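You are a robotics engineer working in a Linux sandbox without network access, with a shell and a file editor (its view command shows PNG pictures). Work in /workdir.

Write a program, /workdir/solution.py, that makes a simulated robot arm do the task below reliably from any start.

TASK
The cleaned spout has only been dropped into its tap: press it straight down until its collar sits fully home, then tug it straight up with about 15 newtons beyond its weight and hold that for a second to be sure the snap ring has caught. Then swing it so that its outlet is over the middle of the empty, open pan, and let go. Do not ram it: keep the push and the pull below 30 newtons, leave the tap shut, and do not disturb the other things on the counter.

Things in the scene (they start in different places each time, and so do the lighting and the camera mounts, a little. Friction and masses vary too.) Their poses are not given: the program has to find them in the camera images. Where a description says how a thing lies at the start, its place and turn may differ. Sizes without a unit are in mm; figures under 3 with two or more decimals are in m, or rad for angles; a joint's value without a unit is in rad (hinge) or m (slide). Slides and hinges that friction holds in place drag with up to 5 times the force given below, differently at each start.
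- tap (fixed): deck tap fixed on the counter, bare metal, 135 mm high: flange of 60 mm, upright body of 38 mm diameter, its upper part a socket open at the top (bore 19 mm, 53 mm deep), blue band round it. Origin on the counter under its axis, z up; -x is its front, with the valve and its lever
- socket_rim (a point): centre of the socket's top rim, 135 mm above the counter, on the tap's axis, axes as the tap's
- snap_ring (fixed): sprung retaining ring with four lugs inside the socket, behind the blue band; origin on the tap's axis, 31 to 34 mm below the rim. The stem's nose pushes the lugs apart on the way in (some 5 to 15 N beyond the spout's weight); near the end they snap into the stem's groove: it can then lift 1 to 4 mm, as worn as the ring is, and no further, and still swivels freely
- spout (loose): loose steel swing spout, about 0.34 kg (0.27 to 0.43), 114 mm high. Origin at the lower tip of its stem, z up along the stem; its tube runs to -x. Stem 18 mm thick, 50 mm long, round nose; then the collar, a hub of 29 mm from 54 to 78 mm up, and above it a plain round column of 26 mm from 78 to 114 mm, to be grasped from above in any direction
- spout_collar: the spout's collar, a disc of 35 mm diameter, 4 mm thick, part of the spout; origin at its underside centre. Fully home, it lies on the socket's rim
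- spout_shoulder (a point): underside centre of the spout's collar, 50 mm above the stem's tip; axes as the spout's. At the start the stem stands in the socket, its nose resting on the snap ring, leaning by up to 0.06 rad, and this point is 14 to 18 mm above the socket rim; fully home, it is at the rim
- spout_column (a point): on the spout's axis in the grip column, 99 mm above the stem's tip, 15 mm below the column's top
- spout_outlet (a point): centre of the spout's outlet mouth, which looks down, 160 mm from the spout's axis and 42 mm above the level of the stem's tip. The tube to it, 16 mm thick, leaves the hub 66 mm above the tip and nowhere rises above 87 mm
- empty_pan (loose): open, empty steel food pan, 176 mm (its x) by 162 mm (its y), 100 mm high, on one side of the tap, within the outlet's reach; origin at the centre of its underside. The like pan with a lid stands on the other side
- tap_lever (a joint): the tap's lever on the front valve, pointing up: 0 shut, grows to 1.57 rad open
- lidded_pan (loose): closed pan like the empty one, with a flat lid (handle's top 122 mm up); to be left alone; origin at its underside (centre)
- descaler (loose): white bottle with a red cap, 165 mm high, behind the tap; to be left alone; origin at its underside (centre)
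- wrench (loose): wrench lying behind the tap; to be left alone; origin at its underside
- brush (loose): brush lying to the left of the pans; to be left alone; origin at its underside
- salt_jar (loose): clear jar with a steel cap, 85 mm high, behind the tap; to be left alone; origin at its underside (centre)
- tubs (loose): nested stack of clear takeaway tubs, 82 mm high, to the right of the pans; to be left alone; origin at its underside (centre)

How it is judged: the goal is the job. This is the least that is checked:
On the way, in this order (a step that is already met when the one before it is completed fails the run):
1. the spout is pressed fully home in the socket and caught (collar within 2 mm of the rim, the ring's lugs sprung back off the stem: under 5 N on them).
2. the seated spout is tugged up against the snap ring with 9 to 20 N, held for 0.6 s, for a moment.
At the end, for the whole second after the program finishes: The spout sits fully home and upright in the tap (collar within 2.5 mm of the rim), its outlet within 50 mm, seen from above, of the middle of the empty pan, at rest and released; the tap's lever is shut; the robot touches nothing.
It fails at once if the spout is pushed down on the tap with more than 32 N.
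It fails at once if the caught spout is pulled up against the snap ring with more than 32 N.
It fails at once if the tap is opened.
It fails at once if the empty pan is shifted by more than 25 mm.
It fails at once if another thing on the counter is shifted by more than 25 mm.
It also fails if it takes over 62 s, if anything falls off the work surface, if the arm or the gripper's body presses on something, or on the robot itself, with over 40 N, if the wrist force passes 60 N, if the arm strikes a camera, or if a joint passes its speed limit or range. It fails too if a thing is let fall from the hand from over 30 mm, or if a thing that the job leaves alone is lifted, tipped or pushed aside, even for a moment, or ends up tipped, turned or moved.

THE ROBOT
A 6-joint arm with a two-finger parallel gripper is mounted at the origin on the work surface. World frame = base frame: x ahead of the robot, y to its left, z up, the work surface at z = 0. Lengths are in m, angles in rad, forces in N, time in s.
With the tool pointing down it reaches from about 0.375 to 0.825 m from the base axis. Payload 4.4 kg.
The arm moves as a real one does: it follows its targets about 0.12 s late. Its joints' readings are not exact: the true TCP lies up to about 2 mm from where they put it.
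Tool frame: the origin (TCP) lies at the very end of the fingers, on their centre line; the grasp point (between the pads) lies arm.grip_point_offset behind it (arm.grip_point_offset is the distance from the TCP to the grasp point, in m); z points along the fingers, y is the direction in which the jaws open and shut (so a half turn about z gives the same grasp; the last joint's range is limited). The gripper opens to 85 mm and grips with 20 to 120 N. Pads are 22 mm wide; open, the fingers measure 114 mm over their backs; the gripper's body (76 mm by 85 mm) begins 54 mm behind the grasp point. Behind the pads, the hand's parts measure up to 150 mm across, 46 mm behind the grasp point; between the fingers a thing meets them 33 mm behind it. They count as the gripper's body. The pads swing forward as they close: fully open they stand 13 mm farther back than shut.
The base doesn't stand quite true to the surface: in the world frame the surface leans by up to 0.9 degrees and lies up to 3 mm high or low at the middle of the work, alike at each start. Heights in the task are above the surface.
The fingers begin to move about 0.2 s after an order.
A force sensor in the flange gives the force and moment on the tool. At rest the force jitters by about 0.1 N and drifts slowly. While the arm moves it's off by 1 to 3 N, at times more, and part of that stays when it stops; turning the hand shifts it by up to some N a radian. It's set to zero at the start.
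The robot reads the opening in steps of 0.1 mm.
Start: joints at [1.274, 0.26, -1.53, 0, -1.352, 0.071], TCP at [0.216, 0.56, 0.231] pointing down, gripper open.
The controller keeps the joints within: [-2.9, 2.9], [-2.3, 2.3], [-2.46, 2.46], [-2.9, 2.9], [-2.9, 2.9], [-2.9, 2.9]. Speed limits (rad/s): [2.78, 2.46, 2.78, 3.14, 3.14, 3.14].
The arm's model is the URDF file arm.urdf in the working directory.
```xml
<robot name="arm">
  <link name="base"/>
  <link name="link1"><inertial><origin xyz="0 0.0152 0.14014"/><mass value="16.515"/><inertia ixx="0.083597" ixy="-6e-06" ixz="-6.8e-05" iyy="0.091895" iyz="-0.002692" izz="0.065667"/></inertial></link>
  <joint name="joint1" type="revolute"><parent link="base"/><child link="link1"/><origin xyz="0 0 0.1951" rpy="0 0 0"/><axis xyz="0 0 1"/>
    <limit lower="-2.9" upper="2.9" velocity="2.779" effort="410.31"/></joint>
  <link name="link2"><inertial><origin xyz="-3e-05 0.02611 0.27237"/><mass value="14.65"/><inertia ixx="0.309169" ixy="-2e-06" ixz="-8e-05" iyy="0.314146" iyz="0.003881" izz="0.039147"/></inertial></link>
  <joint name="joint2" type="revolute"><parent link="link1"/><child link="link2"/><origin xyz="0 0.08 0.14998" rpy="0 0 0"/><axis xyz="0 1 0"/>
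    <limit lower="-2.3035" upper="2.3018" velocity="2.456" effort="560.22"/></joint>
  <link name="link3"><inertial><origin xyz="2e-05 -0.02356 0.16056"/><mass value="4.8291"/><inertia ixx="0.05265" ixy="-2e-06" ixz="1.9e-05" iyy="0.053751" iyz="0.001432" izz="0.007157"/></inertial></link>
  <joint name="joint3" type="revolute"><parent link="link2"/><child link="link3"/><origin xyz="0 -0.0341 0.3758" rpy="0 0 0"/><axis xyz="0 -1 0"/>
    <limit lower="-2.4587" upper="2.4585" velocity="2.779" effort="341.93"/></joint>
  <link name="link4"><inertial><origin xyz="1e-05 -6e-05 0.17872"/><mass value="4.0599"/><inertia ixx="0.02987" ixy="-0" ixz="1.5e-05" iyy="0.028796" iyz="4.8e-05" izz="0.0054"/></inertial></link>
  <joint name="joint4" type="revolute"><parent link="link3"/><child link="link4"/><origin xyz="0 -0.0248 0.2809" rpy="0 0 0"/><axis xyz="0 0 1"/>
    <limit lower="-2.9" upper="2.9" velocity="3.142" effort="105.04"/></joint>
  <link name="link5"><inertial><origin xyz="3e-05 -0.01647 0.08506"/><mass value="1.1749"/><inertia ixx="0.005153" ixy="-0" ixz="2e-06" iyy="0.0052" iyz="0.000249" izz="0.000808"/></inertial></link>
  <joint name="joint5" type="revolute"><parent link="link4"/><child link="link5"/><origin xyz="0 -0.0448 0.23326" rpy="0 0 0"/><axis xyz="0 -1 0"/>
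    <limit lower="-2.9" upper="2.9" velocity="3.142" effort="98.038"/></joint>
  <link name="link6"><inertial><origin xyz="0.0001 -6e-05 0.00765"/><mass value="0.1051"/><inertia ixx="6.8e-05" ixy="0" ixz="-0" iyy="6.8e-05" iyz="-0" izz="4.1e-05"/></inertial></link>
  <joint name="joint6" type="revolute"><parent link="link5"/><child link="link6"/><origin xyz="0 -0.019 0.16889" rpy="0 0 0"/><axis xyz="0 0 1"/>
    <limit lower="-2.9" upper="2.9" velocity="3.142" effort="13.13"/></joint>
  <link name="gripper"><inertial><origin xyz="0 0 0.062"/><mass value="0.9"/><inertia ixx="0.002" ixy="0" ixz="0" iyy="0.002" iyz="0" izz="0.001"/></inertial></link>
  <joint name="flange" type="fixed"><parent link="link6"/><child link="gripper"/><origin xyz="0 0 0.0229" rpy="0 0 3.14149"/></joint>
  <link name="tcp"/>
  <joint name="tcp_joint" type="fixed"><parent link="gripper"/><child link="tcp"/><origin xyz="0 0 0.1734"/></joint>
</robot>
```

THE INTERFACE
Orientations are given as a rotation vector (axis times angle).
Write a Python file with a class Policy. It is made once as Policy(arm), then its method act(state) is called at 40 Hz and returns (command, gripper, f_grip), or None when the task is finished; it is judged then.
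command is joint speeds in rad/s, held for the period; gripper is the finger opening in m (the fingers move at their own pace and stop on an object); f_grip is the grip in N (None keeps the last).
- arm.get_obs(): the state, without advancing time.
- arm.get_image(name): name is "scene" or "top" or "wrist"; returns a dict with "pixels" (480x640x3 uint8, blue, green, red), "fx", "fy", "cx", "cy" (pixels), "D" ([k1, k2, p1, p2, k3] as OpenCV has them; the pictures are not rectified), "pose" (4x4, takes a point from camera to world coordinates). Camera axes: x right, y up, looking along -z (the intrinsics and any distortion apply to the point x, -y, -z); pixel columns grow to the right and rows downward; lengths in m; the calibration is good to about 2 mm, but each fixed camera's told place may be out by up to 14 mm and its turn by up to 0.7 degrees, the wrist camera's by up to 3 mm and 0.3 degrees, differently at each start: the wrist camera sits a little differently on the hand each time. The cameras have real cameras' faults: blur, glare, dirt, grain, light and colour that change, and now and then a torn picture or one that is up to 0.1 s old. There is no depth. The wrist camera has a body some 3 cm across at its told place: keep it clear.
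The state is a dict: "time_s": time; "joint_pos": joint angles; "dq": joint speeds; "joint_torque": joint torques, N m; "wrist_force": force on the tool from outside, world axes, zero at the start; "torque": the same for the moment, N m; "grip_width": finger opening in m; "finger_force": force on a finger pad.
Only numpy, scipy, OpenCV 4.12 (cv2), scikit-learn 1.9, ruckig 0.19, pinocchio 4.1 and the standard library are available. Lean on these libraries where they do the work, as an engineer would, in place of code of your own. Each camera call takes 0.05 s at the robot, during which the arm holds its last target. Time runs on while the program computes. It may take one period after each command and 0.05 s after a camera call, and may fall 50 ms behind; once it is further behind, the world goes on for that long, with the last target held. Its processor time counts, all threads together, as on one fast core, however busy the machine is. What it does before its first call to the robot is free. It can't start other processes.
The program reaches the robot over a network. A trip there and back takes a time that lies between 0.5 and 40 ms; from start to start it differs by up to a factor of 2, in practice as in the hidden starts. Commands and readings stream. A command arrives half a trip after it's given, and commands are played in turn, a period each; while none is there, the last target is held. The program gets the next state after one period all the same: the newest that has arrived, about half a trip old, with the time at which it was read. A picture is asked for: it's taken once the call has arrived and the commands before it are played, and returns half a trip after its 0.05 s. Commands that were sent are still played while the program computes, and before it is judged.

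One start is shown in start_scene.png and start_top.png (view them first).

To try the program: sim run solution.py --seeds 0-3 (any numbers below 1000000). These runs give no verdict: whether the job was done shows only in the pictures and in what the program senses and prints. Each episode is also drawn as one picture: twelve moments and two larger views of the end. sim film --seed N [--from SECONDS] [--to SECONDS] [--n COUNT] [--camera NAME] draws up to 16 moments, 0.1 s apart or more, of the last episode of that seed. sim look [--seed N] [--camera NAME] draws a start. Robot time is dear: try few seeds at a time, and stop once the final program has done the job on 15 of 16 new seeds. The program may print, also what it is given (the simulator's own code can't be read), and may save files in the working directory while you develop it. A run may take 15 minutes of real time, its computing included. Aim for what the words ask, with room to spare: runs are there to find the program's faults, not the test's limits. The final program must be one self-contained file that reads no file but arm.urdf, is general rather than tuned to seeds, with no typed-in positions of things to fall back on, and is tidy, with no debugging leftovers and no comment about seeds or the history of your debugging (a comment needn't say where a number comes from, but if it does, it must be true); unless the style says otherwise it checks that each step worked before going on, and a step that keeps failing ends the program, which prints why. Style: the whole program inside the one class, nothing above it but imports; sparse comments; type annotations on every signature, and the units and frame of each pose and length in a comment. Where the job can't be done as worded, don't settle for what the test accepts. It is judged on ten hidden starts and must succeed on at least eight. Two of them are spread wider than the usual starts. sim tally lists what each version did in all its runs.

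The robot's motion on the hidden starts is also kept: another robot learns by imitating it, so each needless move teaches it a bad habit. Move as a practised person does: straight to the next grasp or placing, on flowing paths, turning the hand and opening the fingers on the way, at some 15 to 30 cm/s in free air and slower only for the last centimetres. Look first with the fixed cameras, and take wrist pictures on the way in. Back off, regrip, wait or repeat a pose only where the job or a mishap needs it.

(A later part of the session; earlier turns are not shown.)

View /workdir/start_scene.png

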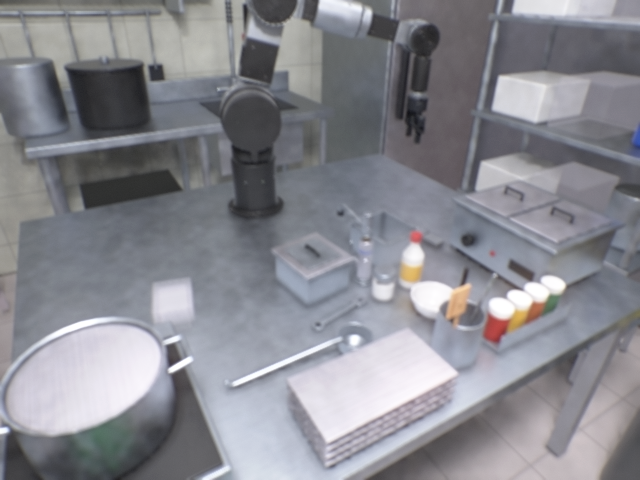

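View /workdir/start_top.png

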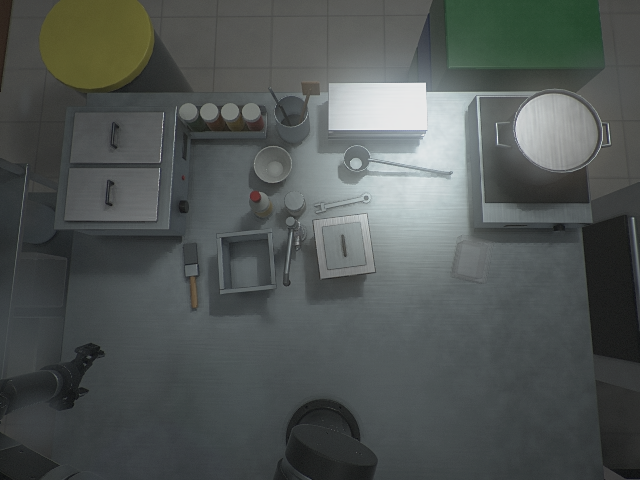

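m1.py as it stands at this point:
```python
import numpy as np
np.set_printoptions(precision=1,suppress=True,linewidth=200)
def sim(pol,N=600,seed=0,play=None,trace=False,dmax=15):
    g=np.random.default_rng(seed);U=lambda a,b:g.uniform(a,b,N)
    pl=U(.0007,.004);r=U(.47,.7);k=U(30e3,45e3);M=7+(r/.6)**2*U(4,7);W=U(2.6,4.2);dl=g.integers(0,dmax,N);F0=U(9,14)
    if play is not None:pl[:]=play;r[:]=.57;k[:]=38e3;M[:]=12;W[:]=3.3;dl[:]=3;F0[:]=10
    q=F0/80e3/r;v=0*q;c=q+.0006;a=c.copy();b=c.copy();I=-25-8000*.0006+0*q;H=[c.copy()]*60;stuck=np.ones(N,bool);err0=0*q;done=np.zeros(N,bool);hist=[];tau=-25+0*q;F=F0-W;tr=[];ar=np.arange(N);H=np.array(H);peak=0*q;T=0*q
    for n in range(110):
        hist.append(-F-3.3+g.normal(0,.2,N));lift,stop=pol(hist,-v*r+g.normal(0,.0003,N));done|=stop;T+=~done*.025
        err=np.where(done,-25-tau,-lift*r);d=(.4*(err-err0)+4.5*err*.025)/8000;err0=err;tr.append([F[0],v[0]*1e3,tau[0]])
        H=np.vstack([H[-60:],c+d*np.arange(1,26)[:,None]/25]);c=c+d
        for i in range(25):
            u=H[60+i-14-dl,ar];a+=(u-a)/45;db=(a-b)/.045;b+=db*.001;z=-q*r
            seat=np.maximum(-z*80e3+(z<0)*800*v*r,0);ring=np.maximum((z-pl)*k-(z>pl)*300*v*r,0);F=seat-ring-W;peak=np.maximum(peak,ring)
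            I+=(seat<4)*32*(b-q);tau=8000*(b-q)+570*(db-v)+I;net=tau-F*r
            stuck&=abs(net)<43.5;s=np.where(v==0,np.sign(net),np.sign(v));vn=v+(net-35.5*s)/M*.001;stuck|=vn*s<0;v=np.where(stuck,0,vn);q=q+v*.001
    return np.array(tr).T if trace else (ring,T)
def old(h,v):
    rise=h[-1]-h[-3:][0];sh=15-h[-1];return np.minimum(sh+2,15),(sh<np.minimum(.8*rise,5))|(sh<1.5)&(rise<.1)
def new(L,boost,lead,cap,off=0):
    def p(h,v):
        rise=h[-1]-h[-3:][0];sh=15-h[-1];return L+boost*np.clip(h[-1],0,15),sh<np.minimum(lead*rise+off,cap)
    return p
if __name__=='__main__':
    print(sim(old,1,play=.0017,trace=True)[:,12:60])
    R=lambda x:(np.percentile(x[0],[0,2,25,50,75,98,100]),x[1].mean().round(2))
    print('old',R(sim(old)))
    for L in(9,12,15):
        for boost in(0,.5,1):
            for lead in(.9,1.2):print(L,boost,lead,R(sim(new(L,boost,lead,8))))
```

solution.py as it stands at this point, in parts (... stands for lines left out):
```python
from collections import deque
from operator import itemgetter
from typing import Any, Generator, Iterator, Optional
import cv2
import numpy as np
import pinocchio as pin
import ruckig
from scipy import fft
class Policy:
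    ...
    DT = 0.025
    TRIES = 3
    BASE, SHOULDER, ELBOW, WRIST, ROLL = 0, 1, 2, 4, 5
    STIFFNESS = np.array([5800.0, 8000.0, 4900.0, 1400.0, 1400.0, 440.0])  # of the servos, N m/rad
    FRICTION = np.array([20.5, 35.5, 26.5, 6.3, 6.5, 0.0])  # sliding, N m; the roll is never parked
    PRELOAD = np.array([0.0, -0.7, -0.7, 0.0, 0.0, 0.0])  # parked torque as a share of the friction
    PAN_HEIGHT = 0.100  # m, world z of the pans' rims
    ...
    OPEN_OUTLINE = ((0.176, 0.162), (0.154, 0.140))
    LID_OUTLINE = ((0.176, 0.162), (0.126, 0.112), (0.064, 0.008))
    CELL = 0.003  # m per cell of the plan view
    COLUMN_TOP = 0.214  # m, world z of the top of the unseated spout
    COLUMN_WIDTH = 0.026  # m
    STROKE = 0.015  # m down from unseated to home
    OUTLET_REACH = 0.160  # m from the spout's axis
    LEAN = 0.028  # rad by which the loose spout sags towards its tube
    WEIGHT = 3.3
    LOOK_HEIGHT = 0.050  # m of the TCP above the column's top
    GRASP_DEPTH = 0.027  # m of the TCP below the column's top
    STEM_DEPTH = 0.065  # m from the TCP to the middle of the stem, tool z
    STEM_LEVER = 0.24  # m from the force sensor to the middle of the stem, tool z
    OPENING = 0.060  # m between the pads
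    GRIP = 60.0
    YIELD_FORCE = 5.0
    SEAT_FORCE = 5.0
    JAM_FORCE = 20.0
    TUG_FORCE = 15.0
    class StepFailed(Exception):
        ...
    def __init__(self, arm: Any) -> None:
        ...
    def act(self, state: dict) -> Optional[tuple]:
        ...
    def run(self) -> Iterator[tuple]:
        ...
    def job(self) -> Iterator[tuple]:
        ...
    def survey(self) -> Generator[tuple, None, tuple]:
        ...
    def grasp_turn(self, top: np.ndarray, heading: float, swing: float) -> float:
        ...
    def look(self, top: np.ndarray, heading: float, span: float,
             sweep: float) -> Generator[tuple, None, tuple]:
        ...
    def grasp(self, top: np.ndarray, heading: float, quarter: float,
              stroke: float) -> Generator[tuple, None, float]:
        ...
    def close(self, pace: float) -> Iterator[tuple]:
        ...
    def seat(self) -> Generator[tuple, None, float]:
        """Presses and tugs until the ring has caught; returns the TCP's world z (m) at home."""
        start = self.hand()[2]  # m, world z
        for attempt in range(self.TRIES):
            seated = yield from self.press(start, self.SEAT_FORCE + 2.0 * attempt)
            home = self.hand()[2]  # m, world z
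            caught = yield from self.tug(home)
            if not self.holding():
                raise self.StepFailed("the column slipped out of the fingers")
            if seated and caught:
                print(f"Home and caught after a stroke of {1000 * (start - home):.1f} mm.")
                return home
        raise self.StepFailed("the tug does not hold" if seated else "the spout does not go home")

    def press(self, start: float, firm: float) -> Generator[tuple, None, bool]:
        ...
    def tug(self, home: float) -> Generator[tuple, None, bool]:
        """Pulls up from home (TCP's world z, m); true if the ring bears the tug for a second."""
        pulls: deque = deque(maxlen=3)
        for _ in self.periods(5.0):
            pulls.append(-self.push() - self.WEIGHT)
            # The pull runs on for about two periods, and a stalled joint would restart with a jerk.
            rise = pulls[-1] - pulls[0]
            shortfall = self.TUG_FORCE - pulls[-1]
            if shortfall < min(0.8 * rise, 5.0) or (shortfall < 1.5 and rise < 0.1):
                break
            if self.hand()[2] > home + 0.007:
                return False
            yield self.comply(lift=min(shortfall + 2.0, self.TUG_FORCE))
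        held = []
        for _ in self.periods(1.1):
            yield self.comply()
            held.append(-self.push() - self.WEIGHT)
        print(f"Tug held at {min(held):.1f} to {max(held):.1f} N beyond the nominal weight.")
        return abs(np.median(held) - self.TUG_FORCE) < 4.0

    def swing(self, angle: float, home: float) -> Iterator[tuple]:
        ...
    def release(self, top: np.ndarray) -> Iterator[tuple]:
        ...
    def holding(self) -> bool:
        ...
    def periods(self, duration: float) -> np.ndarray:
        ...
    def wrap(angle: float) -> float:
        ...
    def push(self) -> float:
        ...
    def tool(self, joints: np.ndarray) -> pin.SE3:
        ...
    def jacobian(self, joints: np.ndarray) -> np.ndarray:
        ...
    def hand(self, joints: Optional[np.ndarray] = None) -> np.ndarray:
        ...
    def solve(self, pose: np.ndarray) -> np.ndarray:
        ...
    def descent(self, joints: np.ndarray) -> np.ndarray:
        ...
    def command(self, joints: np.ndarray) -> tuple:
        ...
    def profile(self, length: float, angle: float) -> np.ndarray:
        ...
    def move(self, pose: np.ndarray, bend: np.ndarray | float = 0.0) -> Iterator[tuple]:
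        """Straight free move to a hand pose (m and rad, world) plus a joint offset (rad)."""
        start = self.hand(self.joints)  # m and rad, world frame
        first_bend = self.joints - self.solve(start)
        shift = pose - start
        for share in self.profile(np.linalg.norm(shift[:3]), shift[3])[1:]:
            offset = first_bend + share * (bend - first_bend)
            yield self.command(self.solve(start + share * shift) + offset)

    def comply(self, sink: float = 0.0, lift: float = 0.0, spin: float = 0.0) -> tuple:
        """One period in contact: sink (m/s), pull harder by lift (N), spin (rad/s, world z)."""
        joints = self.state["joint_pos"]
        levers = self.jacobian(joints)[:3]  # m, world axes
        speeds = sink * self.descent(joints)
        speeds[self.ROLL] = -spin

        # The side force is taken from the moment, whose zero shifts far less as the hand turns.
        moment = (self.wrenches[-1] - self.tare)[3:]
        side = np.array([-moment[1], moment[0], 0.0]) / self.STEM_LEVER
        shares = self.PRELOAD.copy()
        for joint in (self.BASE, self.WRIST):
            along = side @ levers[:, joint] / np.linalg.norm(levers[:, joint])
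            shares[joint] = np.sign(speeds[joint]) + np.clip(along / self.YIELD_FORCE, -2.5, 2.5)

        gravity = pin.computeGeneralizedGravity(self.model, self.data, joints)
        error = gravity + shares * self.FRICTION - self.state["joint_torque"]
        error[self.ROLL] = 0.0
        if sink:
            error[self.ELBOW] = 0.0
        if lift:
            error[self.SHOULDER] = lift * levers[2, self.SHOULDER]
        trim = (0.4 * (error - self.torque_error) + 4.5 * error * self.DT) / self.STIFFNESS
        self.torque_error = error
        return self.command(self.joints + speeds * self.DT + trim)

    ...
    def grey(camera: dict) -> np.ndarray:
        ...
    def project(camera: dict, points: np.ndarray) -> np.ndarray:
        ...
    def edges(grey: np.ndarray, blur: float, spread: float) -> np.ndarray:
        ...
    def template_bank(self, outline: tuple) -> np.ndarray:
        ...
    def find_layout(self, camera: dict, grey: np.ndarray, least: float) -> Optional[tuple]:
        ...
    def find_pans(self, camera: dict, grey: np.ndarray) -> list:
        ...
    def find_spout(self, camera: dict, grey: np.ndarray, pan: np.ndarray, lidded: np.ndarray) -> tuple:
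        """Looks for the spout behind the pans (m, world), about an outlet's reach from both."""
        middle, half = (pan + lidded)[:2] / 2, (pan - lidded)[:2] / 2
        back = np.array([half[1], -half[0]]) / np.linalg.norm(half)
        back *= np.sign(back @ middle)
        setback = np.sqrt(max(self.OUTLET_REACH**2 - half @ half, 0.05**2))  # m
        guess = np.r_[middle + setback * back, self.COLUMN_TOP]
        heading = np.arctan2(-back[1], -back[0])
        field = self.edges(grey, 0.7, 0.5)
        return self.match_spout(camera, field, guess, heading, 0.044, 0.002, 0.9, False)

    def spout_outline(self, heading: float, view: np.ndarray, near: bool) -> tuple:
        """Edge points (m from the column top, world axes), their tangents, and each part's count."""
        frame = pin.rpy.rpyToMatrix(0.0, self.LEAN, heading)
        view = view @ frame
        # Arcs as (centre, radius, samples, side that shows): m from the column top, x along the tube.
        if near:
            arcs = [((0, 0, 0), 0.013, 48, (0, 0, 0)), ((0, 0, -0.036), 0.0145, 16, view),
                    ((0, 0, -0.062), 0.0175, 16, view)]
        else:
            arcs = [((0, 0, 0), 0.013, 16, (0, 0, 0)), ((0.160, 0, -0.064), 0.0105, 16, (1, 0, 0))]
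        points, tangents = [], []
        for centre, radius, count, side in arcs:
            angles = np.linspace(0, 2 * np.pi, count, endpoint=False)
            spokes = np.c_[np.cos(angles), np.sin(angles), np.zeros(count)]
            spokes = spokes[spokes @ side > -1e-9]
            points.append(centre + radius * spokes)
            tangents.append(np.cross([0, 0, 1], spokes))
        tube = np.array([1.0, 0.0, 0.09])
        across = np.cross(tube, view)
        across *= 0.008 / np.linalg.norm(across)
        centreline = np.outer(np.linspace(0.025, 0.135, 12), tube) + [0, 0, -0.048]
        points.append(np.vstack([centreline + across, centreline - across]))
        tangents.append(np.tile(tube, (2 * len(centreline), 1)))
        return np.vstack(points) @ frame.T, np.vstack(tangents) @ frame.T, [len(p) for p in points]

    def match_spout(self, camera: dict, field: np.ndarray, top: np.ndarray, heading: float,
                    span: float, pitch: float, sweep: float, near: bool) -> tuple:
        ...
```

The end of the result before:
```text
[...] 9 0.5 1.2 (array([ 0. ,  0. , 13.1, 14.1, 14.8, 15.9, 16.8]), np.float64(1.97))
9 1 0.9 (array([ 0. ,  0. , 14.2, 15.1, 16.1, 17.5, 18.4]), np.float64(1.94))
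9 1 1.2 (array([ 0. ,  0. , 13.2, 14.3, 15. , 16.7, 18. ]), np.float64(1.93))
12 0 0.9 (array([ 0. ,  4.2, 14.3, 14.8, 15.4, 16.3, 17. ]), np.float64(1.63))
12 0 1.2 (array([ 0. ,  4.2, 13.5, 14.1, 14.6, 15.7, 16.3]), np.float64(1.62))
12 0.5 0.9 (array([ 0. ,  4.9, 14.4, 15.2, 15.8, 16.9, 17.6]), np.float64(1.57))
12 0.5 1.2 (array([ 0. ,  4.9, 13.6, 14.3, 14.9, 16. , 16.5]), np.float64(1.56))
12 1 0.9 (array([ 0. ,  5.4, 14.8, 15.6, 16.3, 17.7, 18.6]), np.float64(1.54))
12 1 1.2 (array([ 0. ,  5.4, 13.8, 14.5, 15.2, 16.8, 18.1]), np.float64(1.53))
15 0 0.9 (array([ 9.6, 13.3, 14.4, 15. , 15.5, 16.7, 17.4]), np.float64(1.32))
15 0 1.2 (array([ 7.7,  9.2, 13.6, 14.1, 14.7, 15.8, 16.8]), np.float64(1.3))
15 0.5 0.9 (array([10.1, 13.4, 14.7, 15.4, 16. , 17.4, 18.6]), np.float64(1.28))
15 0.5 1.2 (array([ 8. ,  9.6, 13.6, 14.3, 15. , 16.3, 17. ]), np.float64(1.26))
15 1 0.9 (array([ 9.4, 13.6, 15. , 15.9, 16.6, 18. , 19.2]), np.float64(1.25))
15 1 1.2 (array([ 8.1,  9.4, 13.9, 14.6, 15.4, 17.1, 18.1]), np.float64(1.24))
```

```bash
cd /workdir; sed -i 's/M=7+(r\/.6)\*\*2\*U(4,7)/M=U(48,68)/; s/M\[:\]=12/M[:]=58/; s/range(110)/range(150)/' m1.py; python3 m1.py
```

```text
[[  6.7   6.7   3.9  -1.1  -3.3  -3.3  -3.3  -3.3  -3.3  -3.3  -3.3  -3.3  -3.3  -3.3  -3.3  -3.3  -3.3  -3.3  -3.3  -3.3  -4.6  -6.9  -8.5  -9.6 -10.1 -10.3 -10.3 -10.3 -10.3 -10.3 -10.3 -10.3
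  -10.3 -10.3 -10.4 -12.  -15.  -18.5 -21.6 -22.4 -22.3 -22.3 -22.3 -22.3 -22.3 -22.3 -22.3 -22.3]
 [  0.    0.   -2.8  -4.4  -5.   -5.7  -6.5  -7.2  -7.9  -8.5  -8.8  -9.   -9.   -8.8  -8.5  -8.   -7.4  -6.8  -6.2  -5.6  -5.   -4.   -2.8  -1.7  -0.8  -0.2   0.    0.    0.    0.    0.    0.
    0.    0.   -0.5  -3.6  -5.7  -6.6  -4.9  -0.5   0.    0.    0.    0.    0.    0.    0.    0. ]
 [-38.7 -39.6 -38.8 -38.3 -38.8 -39.1 -39.2 -39.1 -38.8 -38.5 -38.1 -37.6 -37.1 -36.7 -36.4 -36.1 -36.  -35.9 -35.9 -36.1 -36.2 -36.8 -37.7 -38.6 -39.5 -40.3 -41.  -41.8 -42.7 -43.7 -44.7 -45.8
  -47.  -48.2 -49.3 -48.5 -47.7 -46.2 -39.8 -36.9 -35.3 -34.4 -33.5 -32.4 -31.2 -30.  -28.9 -27.8]]
old (array([10.4, 11.5, 14.9, 17. , 21. , 23.3, 25.3]), np.float64(1.48))
9 0 0.9 (array([ 0. ,  6. , 14.7, 15.2, 15.8, 22.1, 24.2]), np.float64(2.16))
9 0 1.2 (array([ 0. ,  6. , 14.1, 14.6, 15.2, 21. , 23.9]), np.float64(2.15))
9 0.5 0.9 (array([ 0. ,  7.6, 15.5, 16.1, 16.8, 18.6, 25.6]), np.float64(2.08))
9 0.5 1.2 (array([ 0. ,  7.6, 14.7, 15.4, 16.1, 17.7, 23.2]), np.float64(2.06))
9 1 0.9 (array([ 0.5,  9.6, 16.3, 17. , 17.9, 19.6, 27.4]), np.float64(2.02))
9 1 1.2 (array([ 0.5,  9.3, 15.2, 16. , 16.9, 18.5, 19.4]), np.float64(2.01))
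12 0 0.9 (array([ 9.8, 11.7, 15.3, 16. , 16.7, 23.3, 25.7]), np.float64(1.65))
12 0 1.2 (array([ 8.2,  9.6, 14.6, 15.3, 16. , 21.3, 25.2]), np.float64(1.63))
12 0.5 0.9 (array([ 9.5, 11.7, 16.1, 16.8, 17.6, 19.5, 26. ]), np.float64(1.59))
12 0.5 1.2 (array([ 9. , 10.3, 15. , 15.9, 16.8, 18.5, 25.9]), np.float64(1.58))
12 1 0.9 (array([ 9.8, 11.5, 16.4, 17.3, 18.4, 20.3, 22.4]), np.float64(1.55))
12 1 1.2 (array([ 8.7, 10.2, 15.4, 16.4, 17.3, 19.4, 22.4]), np.float64(1.54))
15 0 0.9 (array([ 9.8, 11. , 15.5, 16.4, 17.3, 23.1, 25.7]), np.float64(1.33))
15 0 1.2 (array([ 8. ,  9.7, 14.2, 15.6, 16.5, 18.6, 24.8]), np.float64(1.3))
15 0.5 0.9 (array([ 9.8, 11.2, 15.5, 16.7, 17.8, 19.6, 21.3]), np.float64(1.28))
15 0.5 1.2 (array([ 8.4, 10. , 14.2, 15.7, 16.7, 18.6, 21.3]), np.float64(1.26))
15 1 0.9 (array([ 9.9, 11.1, 15.8, 17.1, 18.3, 20.9, 22.3]), np.float64(1.25))
15 1 1.2 (array([ 7.9,  9.9, 14.1, 16. , 17.1, 19.2, 21.4]), np.float64(1.23))
```

```bash
cd /workdir; cat > m2.py <<'E'
from m1 import *
from multiprocessing import Pool
import sys
def mk(x):
    L,boost,kv,lead,lv,off=x
    def p(h,v):
        rise=h[-1]-h[-3:][0];return L+boost*np.clip(h[-1],0,15)-kv*v*1e3,(h[-1]>2)&(h[-1]+lead*rise+lv*v*1e3+off>15)
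    return p
def cost(x):
    F,T=sim(mk(x),400);return np.mean((F-15)**4)**.25+.5*T.mean()
if __name__=='__main__':
  g=np.random.default_rng(0);P=Pool(4)
  for sd in ([3,.3,1,.3,0,1],[3,.3,1,.3,.3,1]):
    mu=np.array([16,.5,1.5,1,0,1.]);sd=np.array(sd,float)
    for it in range(7):
        X=mu+sd*g.normal(size=(48,6));C=np.array(P.map(cost,X));E=X[np.argsort(C)[:10]];mu=E.mean(0);sd=.4*sd+.7*E.std(0)
    for dm in(15,40):F,T=sim(mk(mu),3000,1,dmax=dm);print([round(float(a),2) for a in mu],np.percentile(F,[0,1,25,50,75,99,100]),T.mean(),T.max())
E
OMP_NUM_THREADS=1 python3 m2.py
```

```text
[14.82, 0.33, 2.86, 0.76, 0.0, 1.75] [12.2 12.9 14.2 14.9 15.5 17.4 22.9] 1.7644999999999975 3.399999999999992
[14.82, 0.33, 2.86, 0.76, 0.0, 1.75] [12.3 13.2 14.9 15.7 16.8 24.4 28.7] 1.777183333333331 3.424999999999992
[14.44, 0.39, 2.93, 1.01, -0.09, 1.42] [11.9 12.7 14.  14.6 15.2 16.9 23.3] 1.8129083333333311 3.4999999999999916
[14.44, 0.39, 2.93, 1.01, -0.09, 1.42] [11.9 12.9 14.7 15.5 16.5 24.2 27.7] 1.826341666666664 3.4999999999999916
```

```bash
cd /workdir; python3 -c "
from m2 import *
for x in ([14.5,.45,2.4,.9,0,1.6],[15,.5,2.8,.9,0,1.7],[14,.5,2,.9,0,1.7]):
  for dm in (15,30):F,T=sim(mk(x),3000,1,dmax=dm);print(x,np.percentile(F,[0,1,25,50,75,99,100]),(abs(F-15)>4).mean())
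"
cat > edit7.py <<'E'
s=open('solution.py').read()
def R(a,b):
    global s
    assert s.count(a)==1,a
    s=s.replace(a,b)
def B(a,b,n):
    global s
    s=s[:s.index(a)]+n+s[s.index(b,s.index(a)):]
B("            # The pull runs on","        held = []",'''            # The pull runs on a little after the shoulder is parked.
            run_on = 1.7 + 0.9 * (pulls[-1] - pulls[0])
            if pulls[-1] > 2.0 and pulls[-1] + run_on > self.TUG_FORCE:
                break
            if self.hand()[2] > home + 0.007:
                return False
            # Damp the breakaway, and drive harder under load: a stalled joint restarts with a jerk.
            lever = self.jacobian(self.state["joint_pos"])[2, self.SHOULDER]  # m of world z per rad
            climb = lever * self.state["dq"][self.SHOULDER]  # m/s, world z
            yield self.comply(lift=15.0 + 0.5 * max(pulls[-1], 0.0) - 2800.0 * climb)
''')
R("lift: float = 0.0, spin","lift: Optional[float] = None, spin");R("        if lift:\n","        if lift is not None:\n")
R('''"the tug does not hold" if seated else "the spout does not go home"''','''"the tug misses its force" if seated else "the spout does not go home"''')
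R("guess = np.r_[middle + setback * back, self.COLUMN_TOP]","guess = np.r_[middle + setback * back, self.COLUMN_TOP]  # m, world frame")
R("(pan - lidded)[:2] / 2\n","(pan - lidded)[:2] / 2  # m, world frame\n")
R("        tube = np.array([1.0","        # The tube's two flanks, in the same units and frame.\n        tube = np.array([1.0")
R("shift = pose - start\n","shift = pose - start  # m and rad, world frame\n")
open('solution.py','w').write(s)
E
python3 edit7.py; sim run solution.py --seeds 1002-1005 | grep -v drawn
```

```text
[14.5, 0.45, 2.4, 0.9, 0, 1.6] [ 9.4 12.9 14.3 14.9 15.6 17.5 25.8] 0.0026666666666666666
[14.5, 0.45, 2.4, 0.9, 0, 1.6] [ 8.1 13.  14.7 15.5 16.4 19.3 25.9] 0.016
[15, 0.5, 2.8, 0.9, 0, 1.7] [11.7 12.7 14.1 14.9 15.6 17.5 22.7] 0.003
[15, 0.5, 2.8, 0.9, 0, 1.7] [ 8.9 13.  14.6 15.5 16.4 19.6 26.6] 0.017
[14, 0.5, 2, 0.9, 0, 1.7] [ 7.4 12.8 14.3 15.  15.7 17.7 26.7] 0.004333333333333333
[14, 0.5, 2, 0.9, 0, 1.7] [ 8.3 12.9 14.7 15.6 16.5 19.1 26.4] 0.013666666666666667
seed 1002: ran (14.42 s, 0.24 s of it while the program computed)
  peaks (forces smoothed over 0.04 s; joint_speed as a share of its limit): {'wrist_N': 18.04, 'joint_speed': 0.38}
  printed:
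    Tug held at 13.4 to 14.8 N beyond the nominal weight.
    Home and caught after a stroke of 14.0 mm.
    Released with the outlet 3 mm from its aim over the pan.
seed 1003: ran (14.74 s, 0.23 s of it while the program computed)
  peaks (forces smoothed over 0.04 s; joint_speed as a share of its limit): {'wrist_N': 17.42, 'joint_speed': 0.38}
  printed:
    Tug held at 13.2 to 14.4 N beyond the nominal weight.
    Home and caught after a stroke of 14.4 mm.
    Released with the outlet 6 mm from its aim over the pan.
seed 1004: ran (14.08 s, 0.17 s of it while the program computed)
  peaks (forces smoothed over 0.04 s; joint_speed as a share of its limit): {'wrist_N': 17.78, 'joint_speed': 0.37}
  printed:
    Tug held at 14.0 to 15.4 N beyond the nominal weight.
    Home and caught after a stroke of 13.8 mm.
    Released with the outlet 0 mm from its aim over the pan.
seed 1005: ran (14.04 s, 0.16 s of it while the program computed)
  peaks (forces smoothed over 0.04 s; joint_speed as a share of its limit): {'wrist_N': 17.78, 'joint_speed': 0.38}
  printed:
    Tug held at 12.8 to 14.7 N beyond the nominal weight.
    Home and caught after a stroke of 14.2 mm.
    Released with the outlet 0 mm from its aim over the pan.
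4 run
```

```bash
cd /workdir; for a in 2000-2003 2004-2007 2008-2011 2012-2015; do sim run solution.py --seeds $a | grep -v -e drawn -e printed: | tee last.txt; grep -q -e Stopped -e Error last.txt && break; done; python3 -c "
import cv2,glob,numpy as np
T=[]
for s in range(2000,2016):
    im=cv2.imread(glob.glob(f'pics/film_*_{s}.png')[0])[675:];im=np.hstack([cv2.resize(im[:,:600],(400,300),interpolation=cv2.INTER_AREA),im[60:360,760:1040]]);cv2.putText(im,str(s),(5,290),0,.7,(0,255,255));T.append(im)
T+=[T[0]*0]*2
cv2.imwrite('s.png',np.vstack([np.hstack(T[i:i+3]) for i in range(0,18,3)]))"; sim tally
```

View /workdir/s.png

```text
seed 2000: ran (15.98 s, 0.23 s of it while the program computed)
  peaks (forces smoothed over 0.04 s; joint_speed as a share of its limit): {'wrist_N': 17.16, 'joint_speed': 0.38}
    Tug held at 12.9 to 13.9 N beyond the nominal weight.
    Home and caught after a stroke of 16.0 mm.
    Released with the outlet 3 mm from its aim over the pan.
seed 2001: ran (19.79 s, 0.13 s of it while the program computed)
  peaks (forces smoothed over 0.04 s; joint_speed as a share of its limit): {'wrist_N': 20.1, 'joint_speed': 0.37}
    Tug held at 12.5 to 13.7 N beyond the nominal weight.
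    Home and caught after a stroke of 14.8 mm.
    Released with the outlet 19 mm from its aim over the pan.
seed 2002: ran (13.67 s, 0.17 s of it while the program computed)
  peaks (forces smoothed over 0.04 s; joint_speed as a share of its limit): {'wrist_N': 17.08, 'joint_speed': 0.36}
    Tug held at 13.5 to 14.7 N beyond the nominal weight.
    Home and caught after a stroke of 14.3 mm.
    Released with the outlet 19 mm from its aim over the pan.
seed 2003: ran (13.42 s, 0.17 s of it while the program computed)
  peaks (forces smoothed over 0.04 s; joint_speed as a share of its limit): {'wrist_N': 17.73, 'joint_speed': 0.33}
    Tug held at 12.6 to 14.2 N beyond the nominal weight.
    Home and caught after a stroke of 14.0 mm.
    Released with the outlet 3 mm from its aim over the pan.
4 run
seed 2004: ran (15.45 s, 0.14 s of it while the program computed)
  peaks (forces smoothed over 0.04 s; joint_speed as a share of its limit): {'wrist_N': 17.38, 'joint_speed': 0.38}
    Tug held at 12.9 to 14.6 N beyond the nominal weight.
    Home and caught after a stroke of 15.4 mm.
    Released with the outlet 3 mm from its aim over the pan.
seed 2005: ran (14.35 s, 0.15 s of it while the program computed)
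  peaks (forces smoothed over 0.04 s; joint_speed as a share of its limit): {'wrist_N': 16.57, 'joint_speed': 0.37}
    Tug held at 12.6 to 13.6 N beyond the nominal weight.
    Home and caught after a stroke of 14.8 mm.
    Released with the outlet 3 mm from its aim over the pan.
seed 2006: ran (14.2 s, 0.22 s of it while the program computed)
  peaks (forces smoothed over 0.04 s; joint_speed as a share of its limit): {'wrist_N': 18.12, 'joint_speed': 0.38}
    Tug held at 13.7 to 15.3 N beyond the nominal weight.
    Home and caught after a stroke of 13.7 mm.
    Released with the outlet 10 mm from its aim over the pan.
seed 2007: ran (14.97 s, 0.17 s of it while the program computed)
  peaks (forces smoothed over 0.04 s; joint_speed as a share of its limit): {'wrist_N': 16.49, 'joint_speed': 0.38}
    Tug held at 12.2 to 13.7 N beyond the nominal weight.
    Home and caught after a stroke of 15.3 mm.
    Released with the outlet 3 mm from its aim over the pan.
4 run
seed 2008: ran (14.67 s, 0.22 s of it while the program computed)
  peaks (forces smoothed over 0.04 s; joint_speed as a share of its limit): {'wrist_N': 19.21, 'joint_speed': 0.38}
    Tug held at 14.2 to 15.7 N beyond the nominal weight.
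    Home and caught after a stroke of 15.1 mm.
    Released with the outlet 6 mm from its aim over the pan.
seed 2009: ran (15.52 s, 0.27 s of it while the program computed)
  peaks (forces smoothed over 0.04 s; joint_speed as a share of its limit): {'wrist_N': 18.42, 'joint_speed': 0.38}
    Tug held at 14.1 to 15.7 N beyond the nominal weight.
    Home and caught after a stroke of 15.4 mm.
    Released with the outlet 10 mm from its aim over the pan.
seed 2010: ran (15.35 s, 0.23 s of it while the program computed)
  peaks (forces smoothed over 0.04 s; joint_speed as a share of its limit): {'wrist_N': 17.34, 'joint_speed': 0.37}
    Tug held at 12.7 to 13.8 N beyond the nominal weight.
    Home and caught after a stroke of 16.1 mm.
    Released with the outlet 3 mm from its aim over the pan.
seed 2011: ran (15.25 s, 0.27 s of it while the program computed)
  peaks (forces smoothed over 0.04 s; joint_speed as a share of its limit): {'wrist_N': 18.1, 'joint_speed': 0.38}
    Tug held at 13.6 to 15.0 N beyond the nominal weight.
    Home and caught after a stroke of 15.3 mm.
    Released with the outlet 3 mm from its aim over the pan.
4 run
seed 2012: ran (14.55 s, 0.24 s of it while the program computed)
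  peaks (forces smoothed over 0.04 s; joint_speed as a share of its limit): {'wrist_N': 17.3, 'joint_speed': 0.37}
    Tug held at 12.3 to 14.0 N beyond the nominal weight.
    Home and caught after a stroke of 14.5 mm.
    Released with the outlet 0 mm from its aim over the pan.
seed 2013: ran (15.22 s, 0.22 s of it while the program computed)
  peaks (forces smoothed over 0.04 s; joint_speed as a share of its limit): {'wrist_N': 18.28, 'joint_speed': 0.38}
    Tug held at 12.7 to 14.2 N beyond the nominal weight.
    Home and caught after a stroke of 14.9 mm.
    Released with the outlet 3 mm from its aim over the pan.
seed 2014: ran (14.65 s, 0.19 s of it while the program computed)
  peaks (forces smoothed over 0.04 s; joint_speed as a share of its limit): {'wrist_N': 17.37, 'joint_speed': 0.37}
    Tug held at 13.5 to 14.9 N beyond the nominal weight.
    Home and caught after a stroke of 15.3 mm.
    Released with the outlet 0 mm from its aim over the pan.
seed 2015: ran (15.67 s, 0.23 s of it while the program computed)
  peaks (forces smoothed over 0.04 s; joint_speed as a share of its limit): {'wrist_N': 17.24, 'joint_speed': 0.37}
    Tug held at 12.8 to 14.0 N beyond the nominal weight.
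    Home and caught after a stroke of 15.3 mm.
    Released with the outlet 0 mm from its aim over the pan.
4 run
versions 1-1: 2 runs
version 2, cap1.py: 4 runs, on seeds 0-3; peak wrist force 1 N, highest fall 0 mm, largest shift of a thing to be left alone 0 mm
version 3, dbg.py: 1 runs, on seeds 0; peak wrist force 54 N, highest fall 0 mm, largest shift of a thing to be left alone 0 mm
version 4, idn.py: 2 runs, on seeds 0-1; peak wrist force 0 N, highest fall 0 mm, largest shift of a thing to be left alone 0 mm
version 5, dbg.py: 2 runs, on seeds 0-1; peak wrist force 18 N, highest fall 0 mm, largest shift of a thing to be left alone 0 mm
version 6, dbg.py: 4 runs, on seeds 2-5; peak wrist force 18 N, highest fall 0 mm, largest shift of a thing to be left alone 0 mm
version 7, dbg.py: 3 runs, on seeds 143,211,252; peak wrist force 21 N, highest fall 0 mm, largest shift of a thing to be left alone 0 mm
version 8, fault.py: 1 runs, on seeds 6; peak wrist force 41 N, highest fall 0 mm, largest shift of a thing to be left alone 0 mm
version 9, dbg.py: 1 runs, on seeds 252; peak wrist force 18 N, highest fall 0 mm, largest shift of a thing to be left alone 0 mm
version 10, fault.py: 1 runs, on seeds 6; peak wrist force 22 N, highest fall 0 mm, largest shift of a thing to be left alone 0 mm
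version 11, solution.py: 8 runs, on seeds 1000-1007; peak wrist force 25 N, highest fall 0 mm, largest shift of a thing to be left alone 0 mm
version 12, dbg.py: 2 runs, on seeds 1002-1003; peak wrist force 25 N, highest fall 0 mm, largest shift of a thing to be left alone 0 mm
version 13, solution.py as it stands: 20 runs, on seeds 1002-1005,2000-2015; peak wrist force 20 N, highest fall 0 mm, largest shift of a thing to be left alone 0 mm
```

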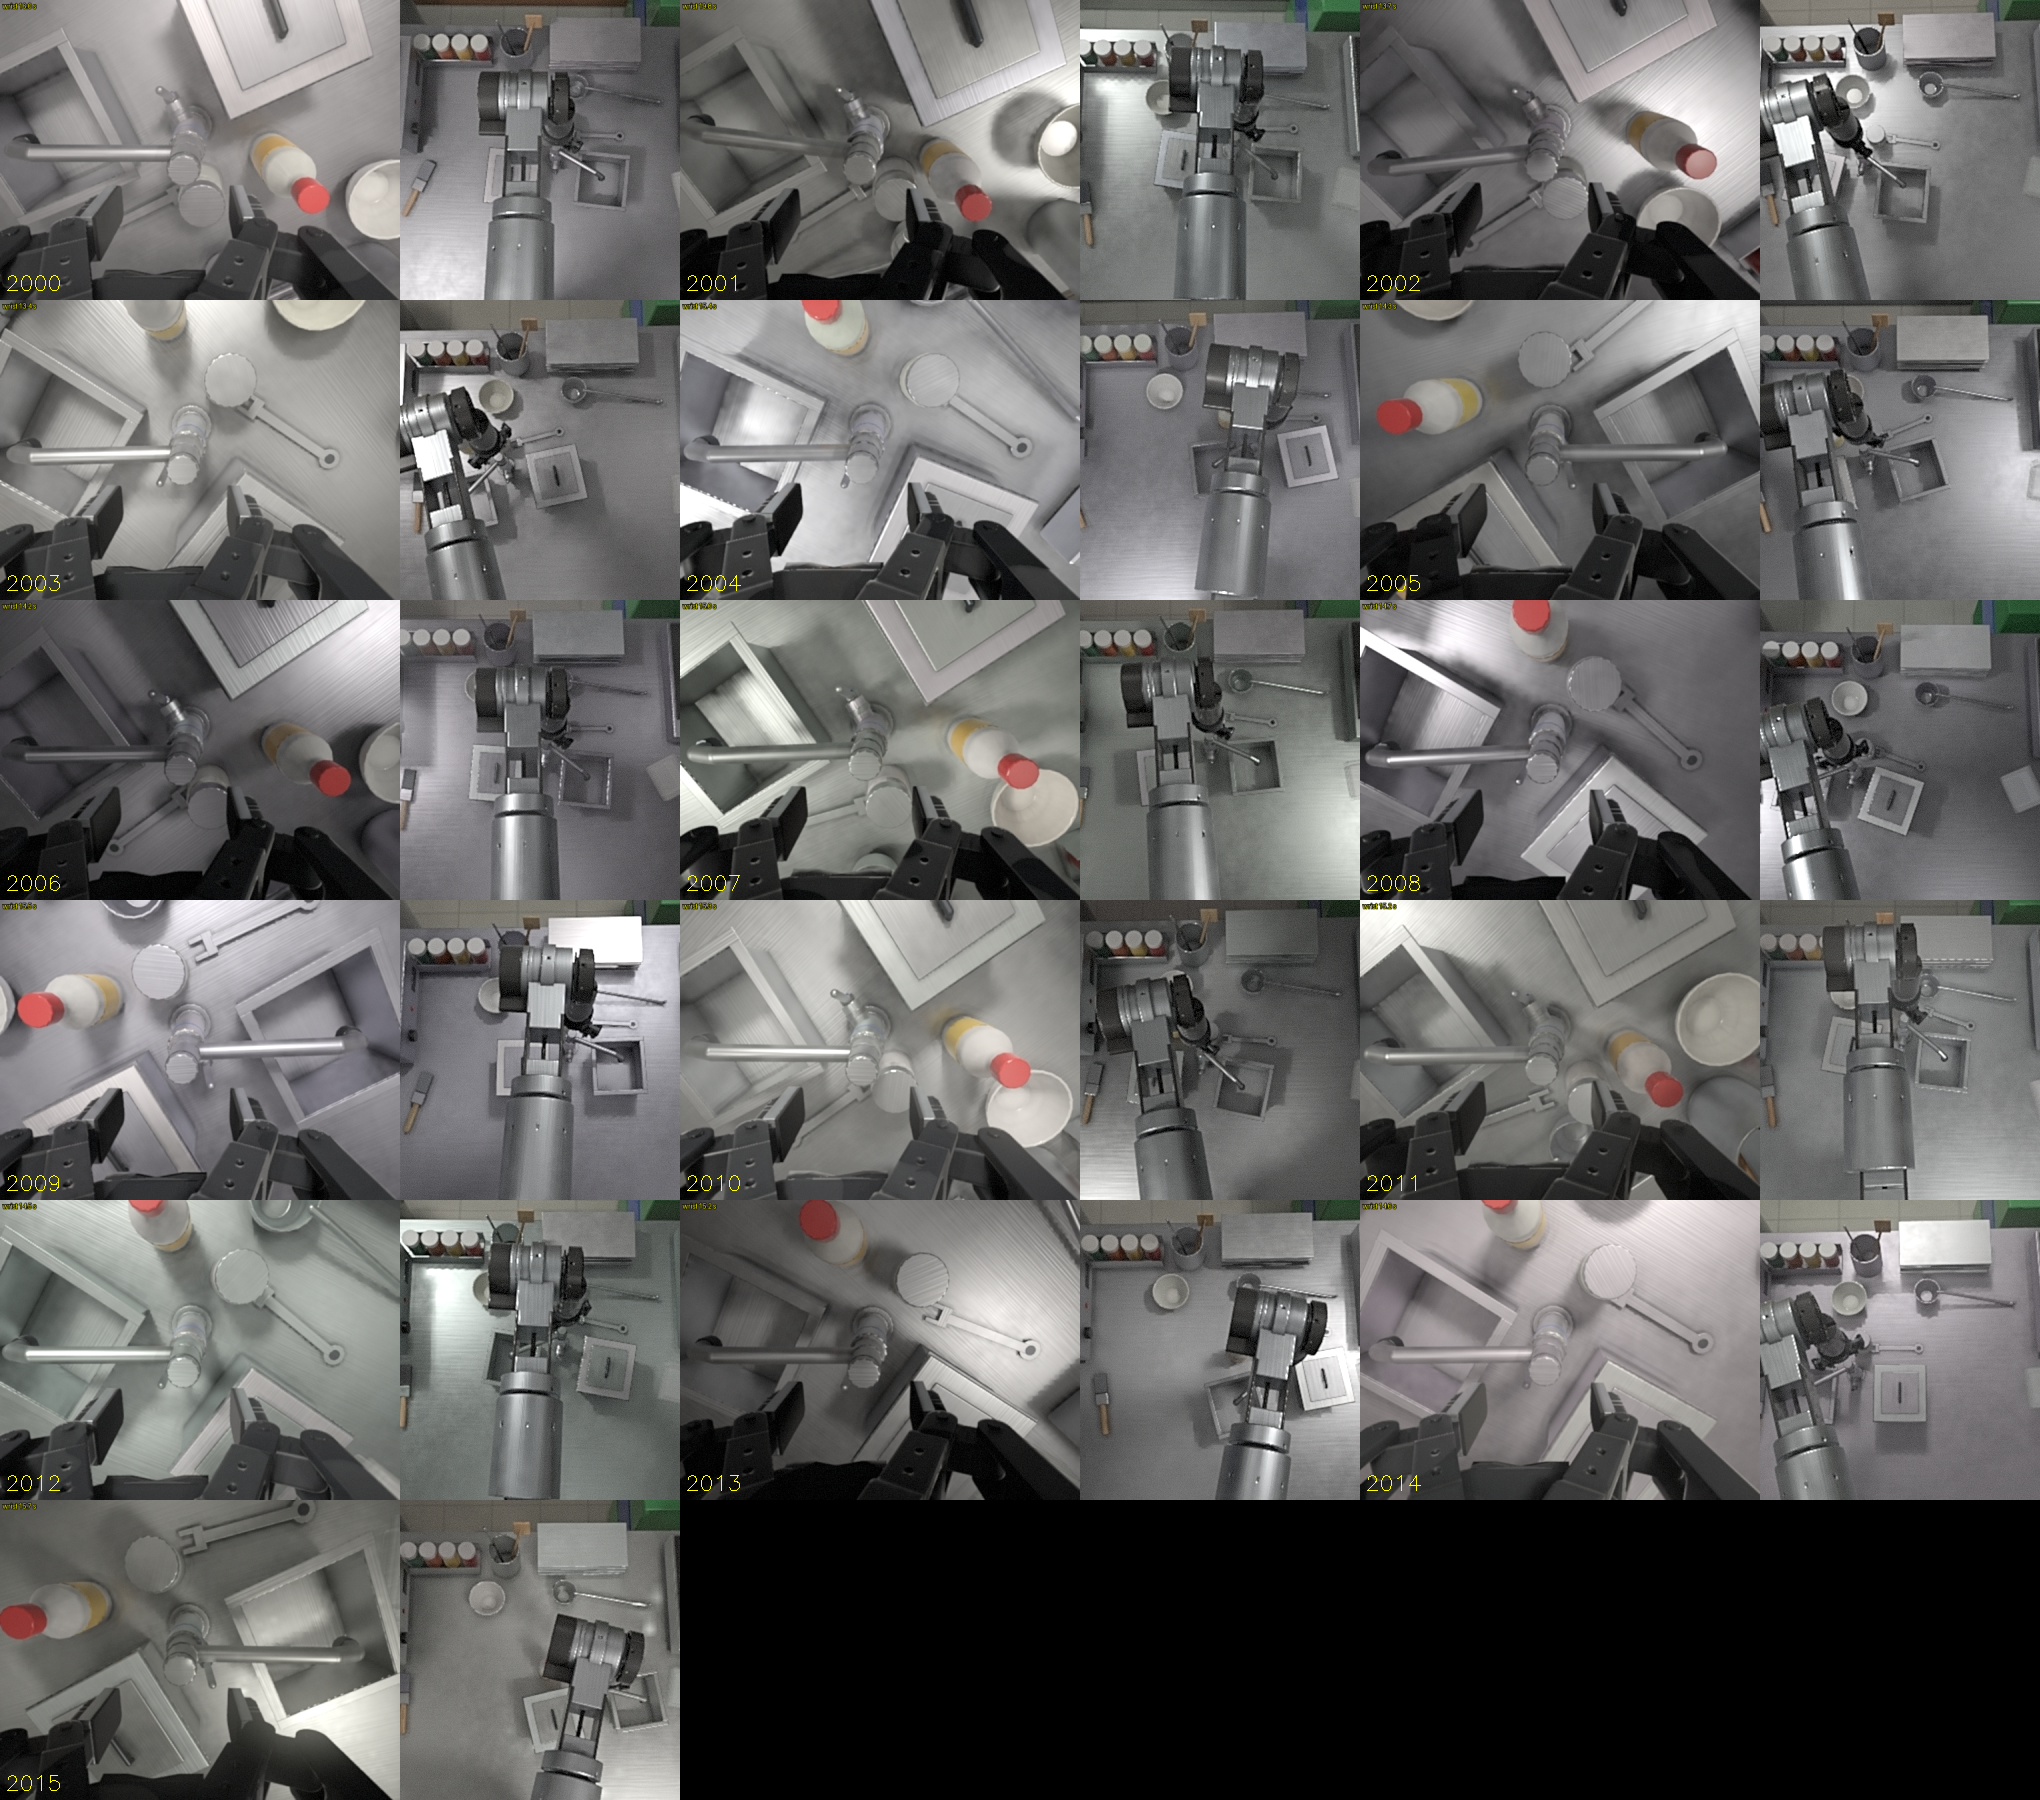

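```bash
cd /workdir; p=$(sim film --seed 2001 --from 11.5 --to 19.75 --n 16 --camera wrist | sed -n 's/.*picture: //p'); cp $p t.png; p=$(sim film --seed 2002 --from 10.6 --to 13.6 --n 16 --camera wrist | sed -n 's/.*picture: //p'); cp $p s.png
```

View /workdir/t.png

View /workdir/s.png

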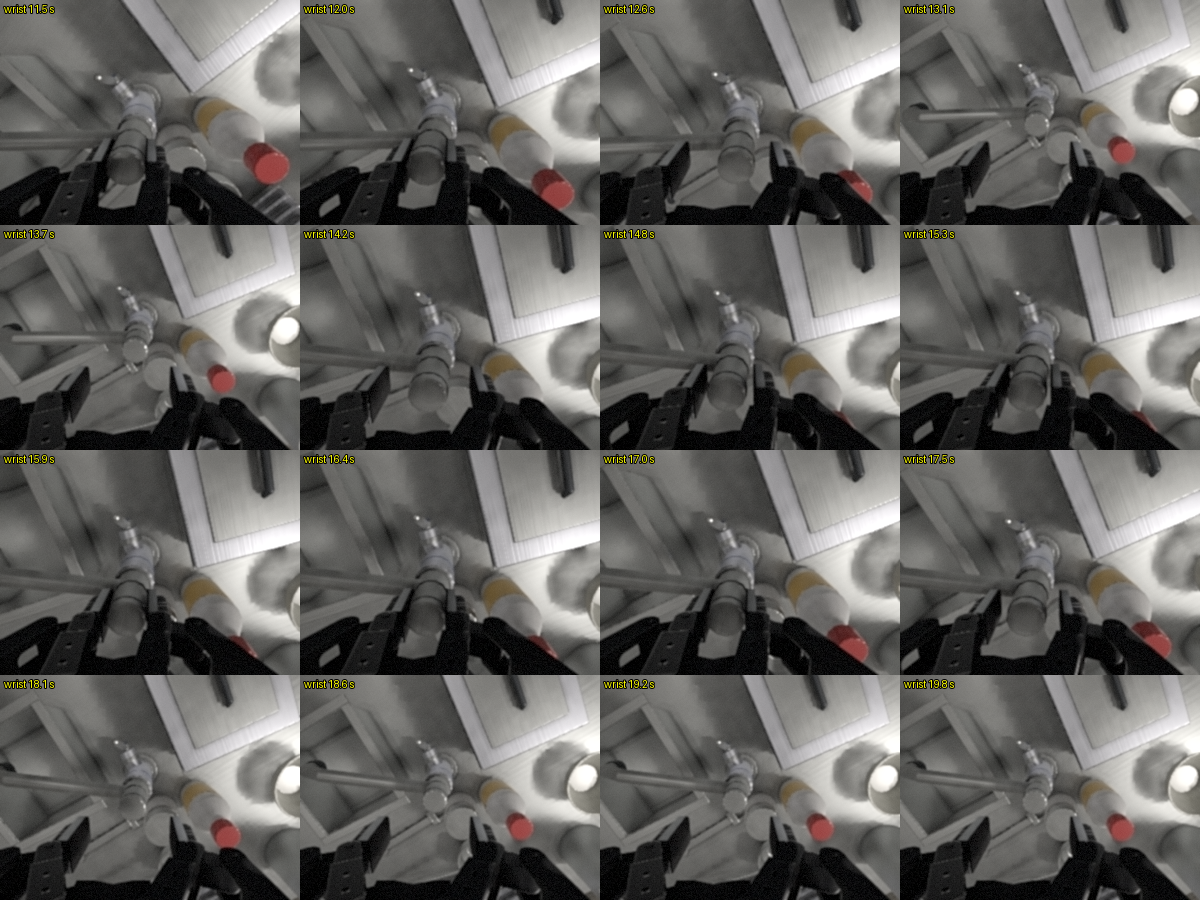

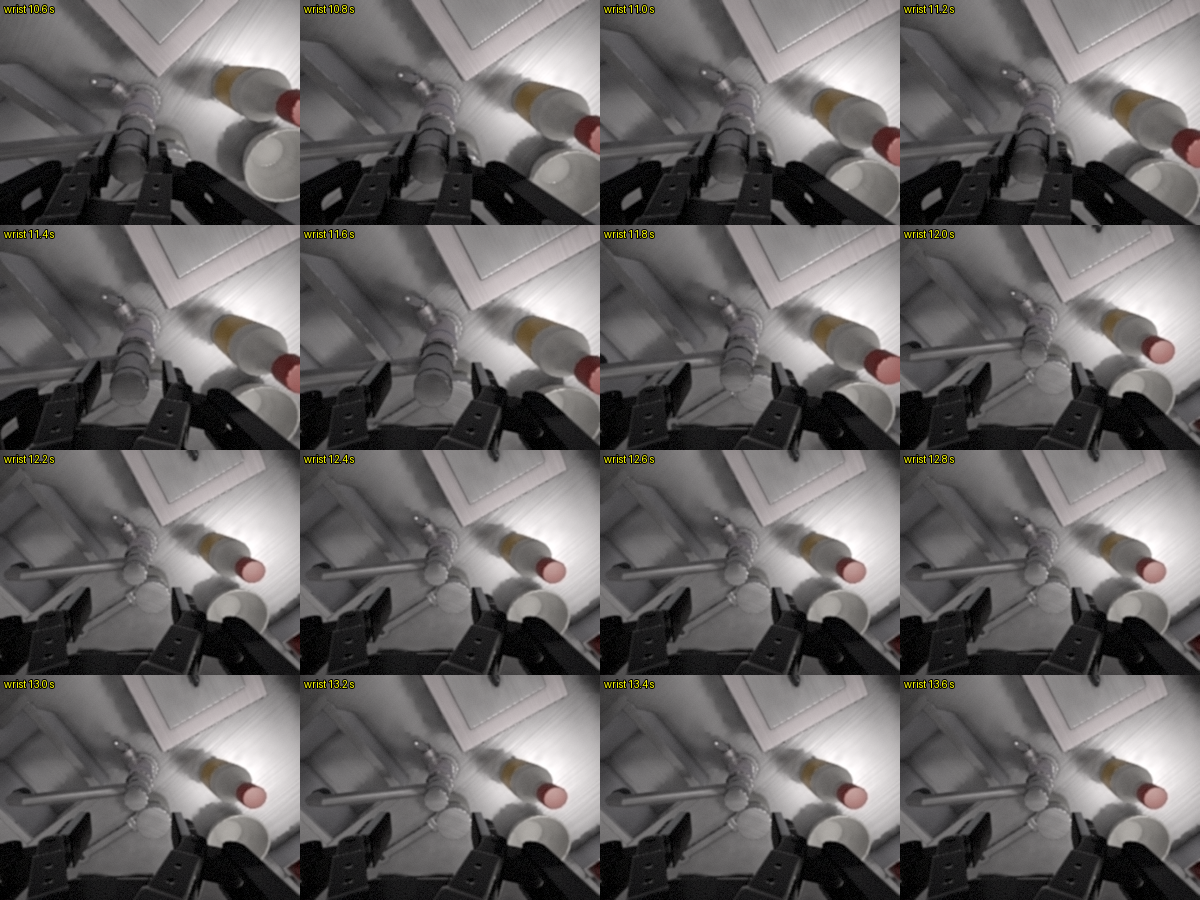

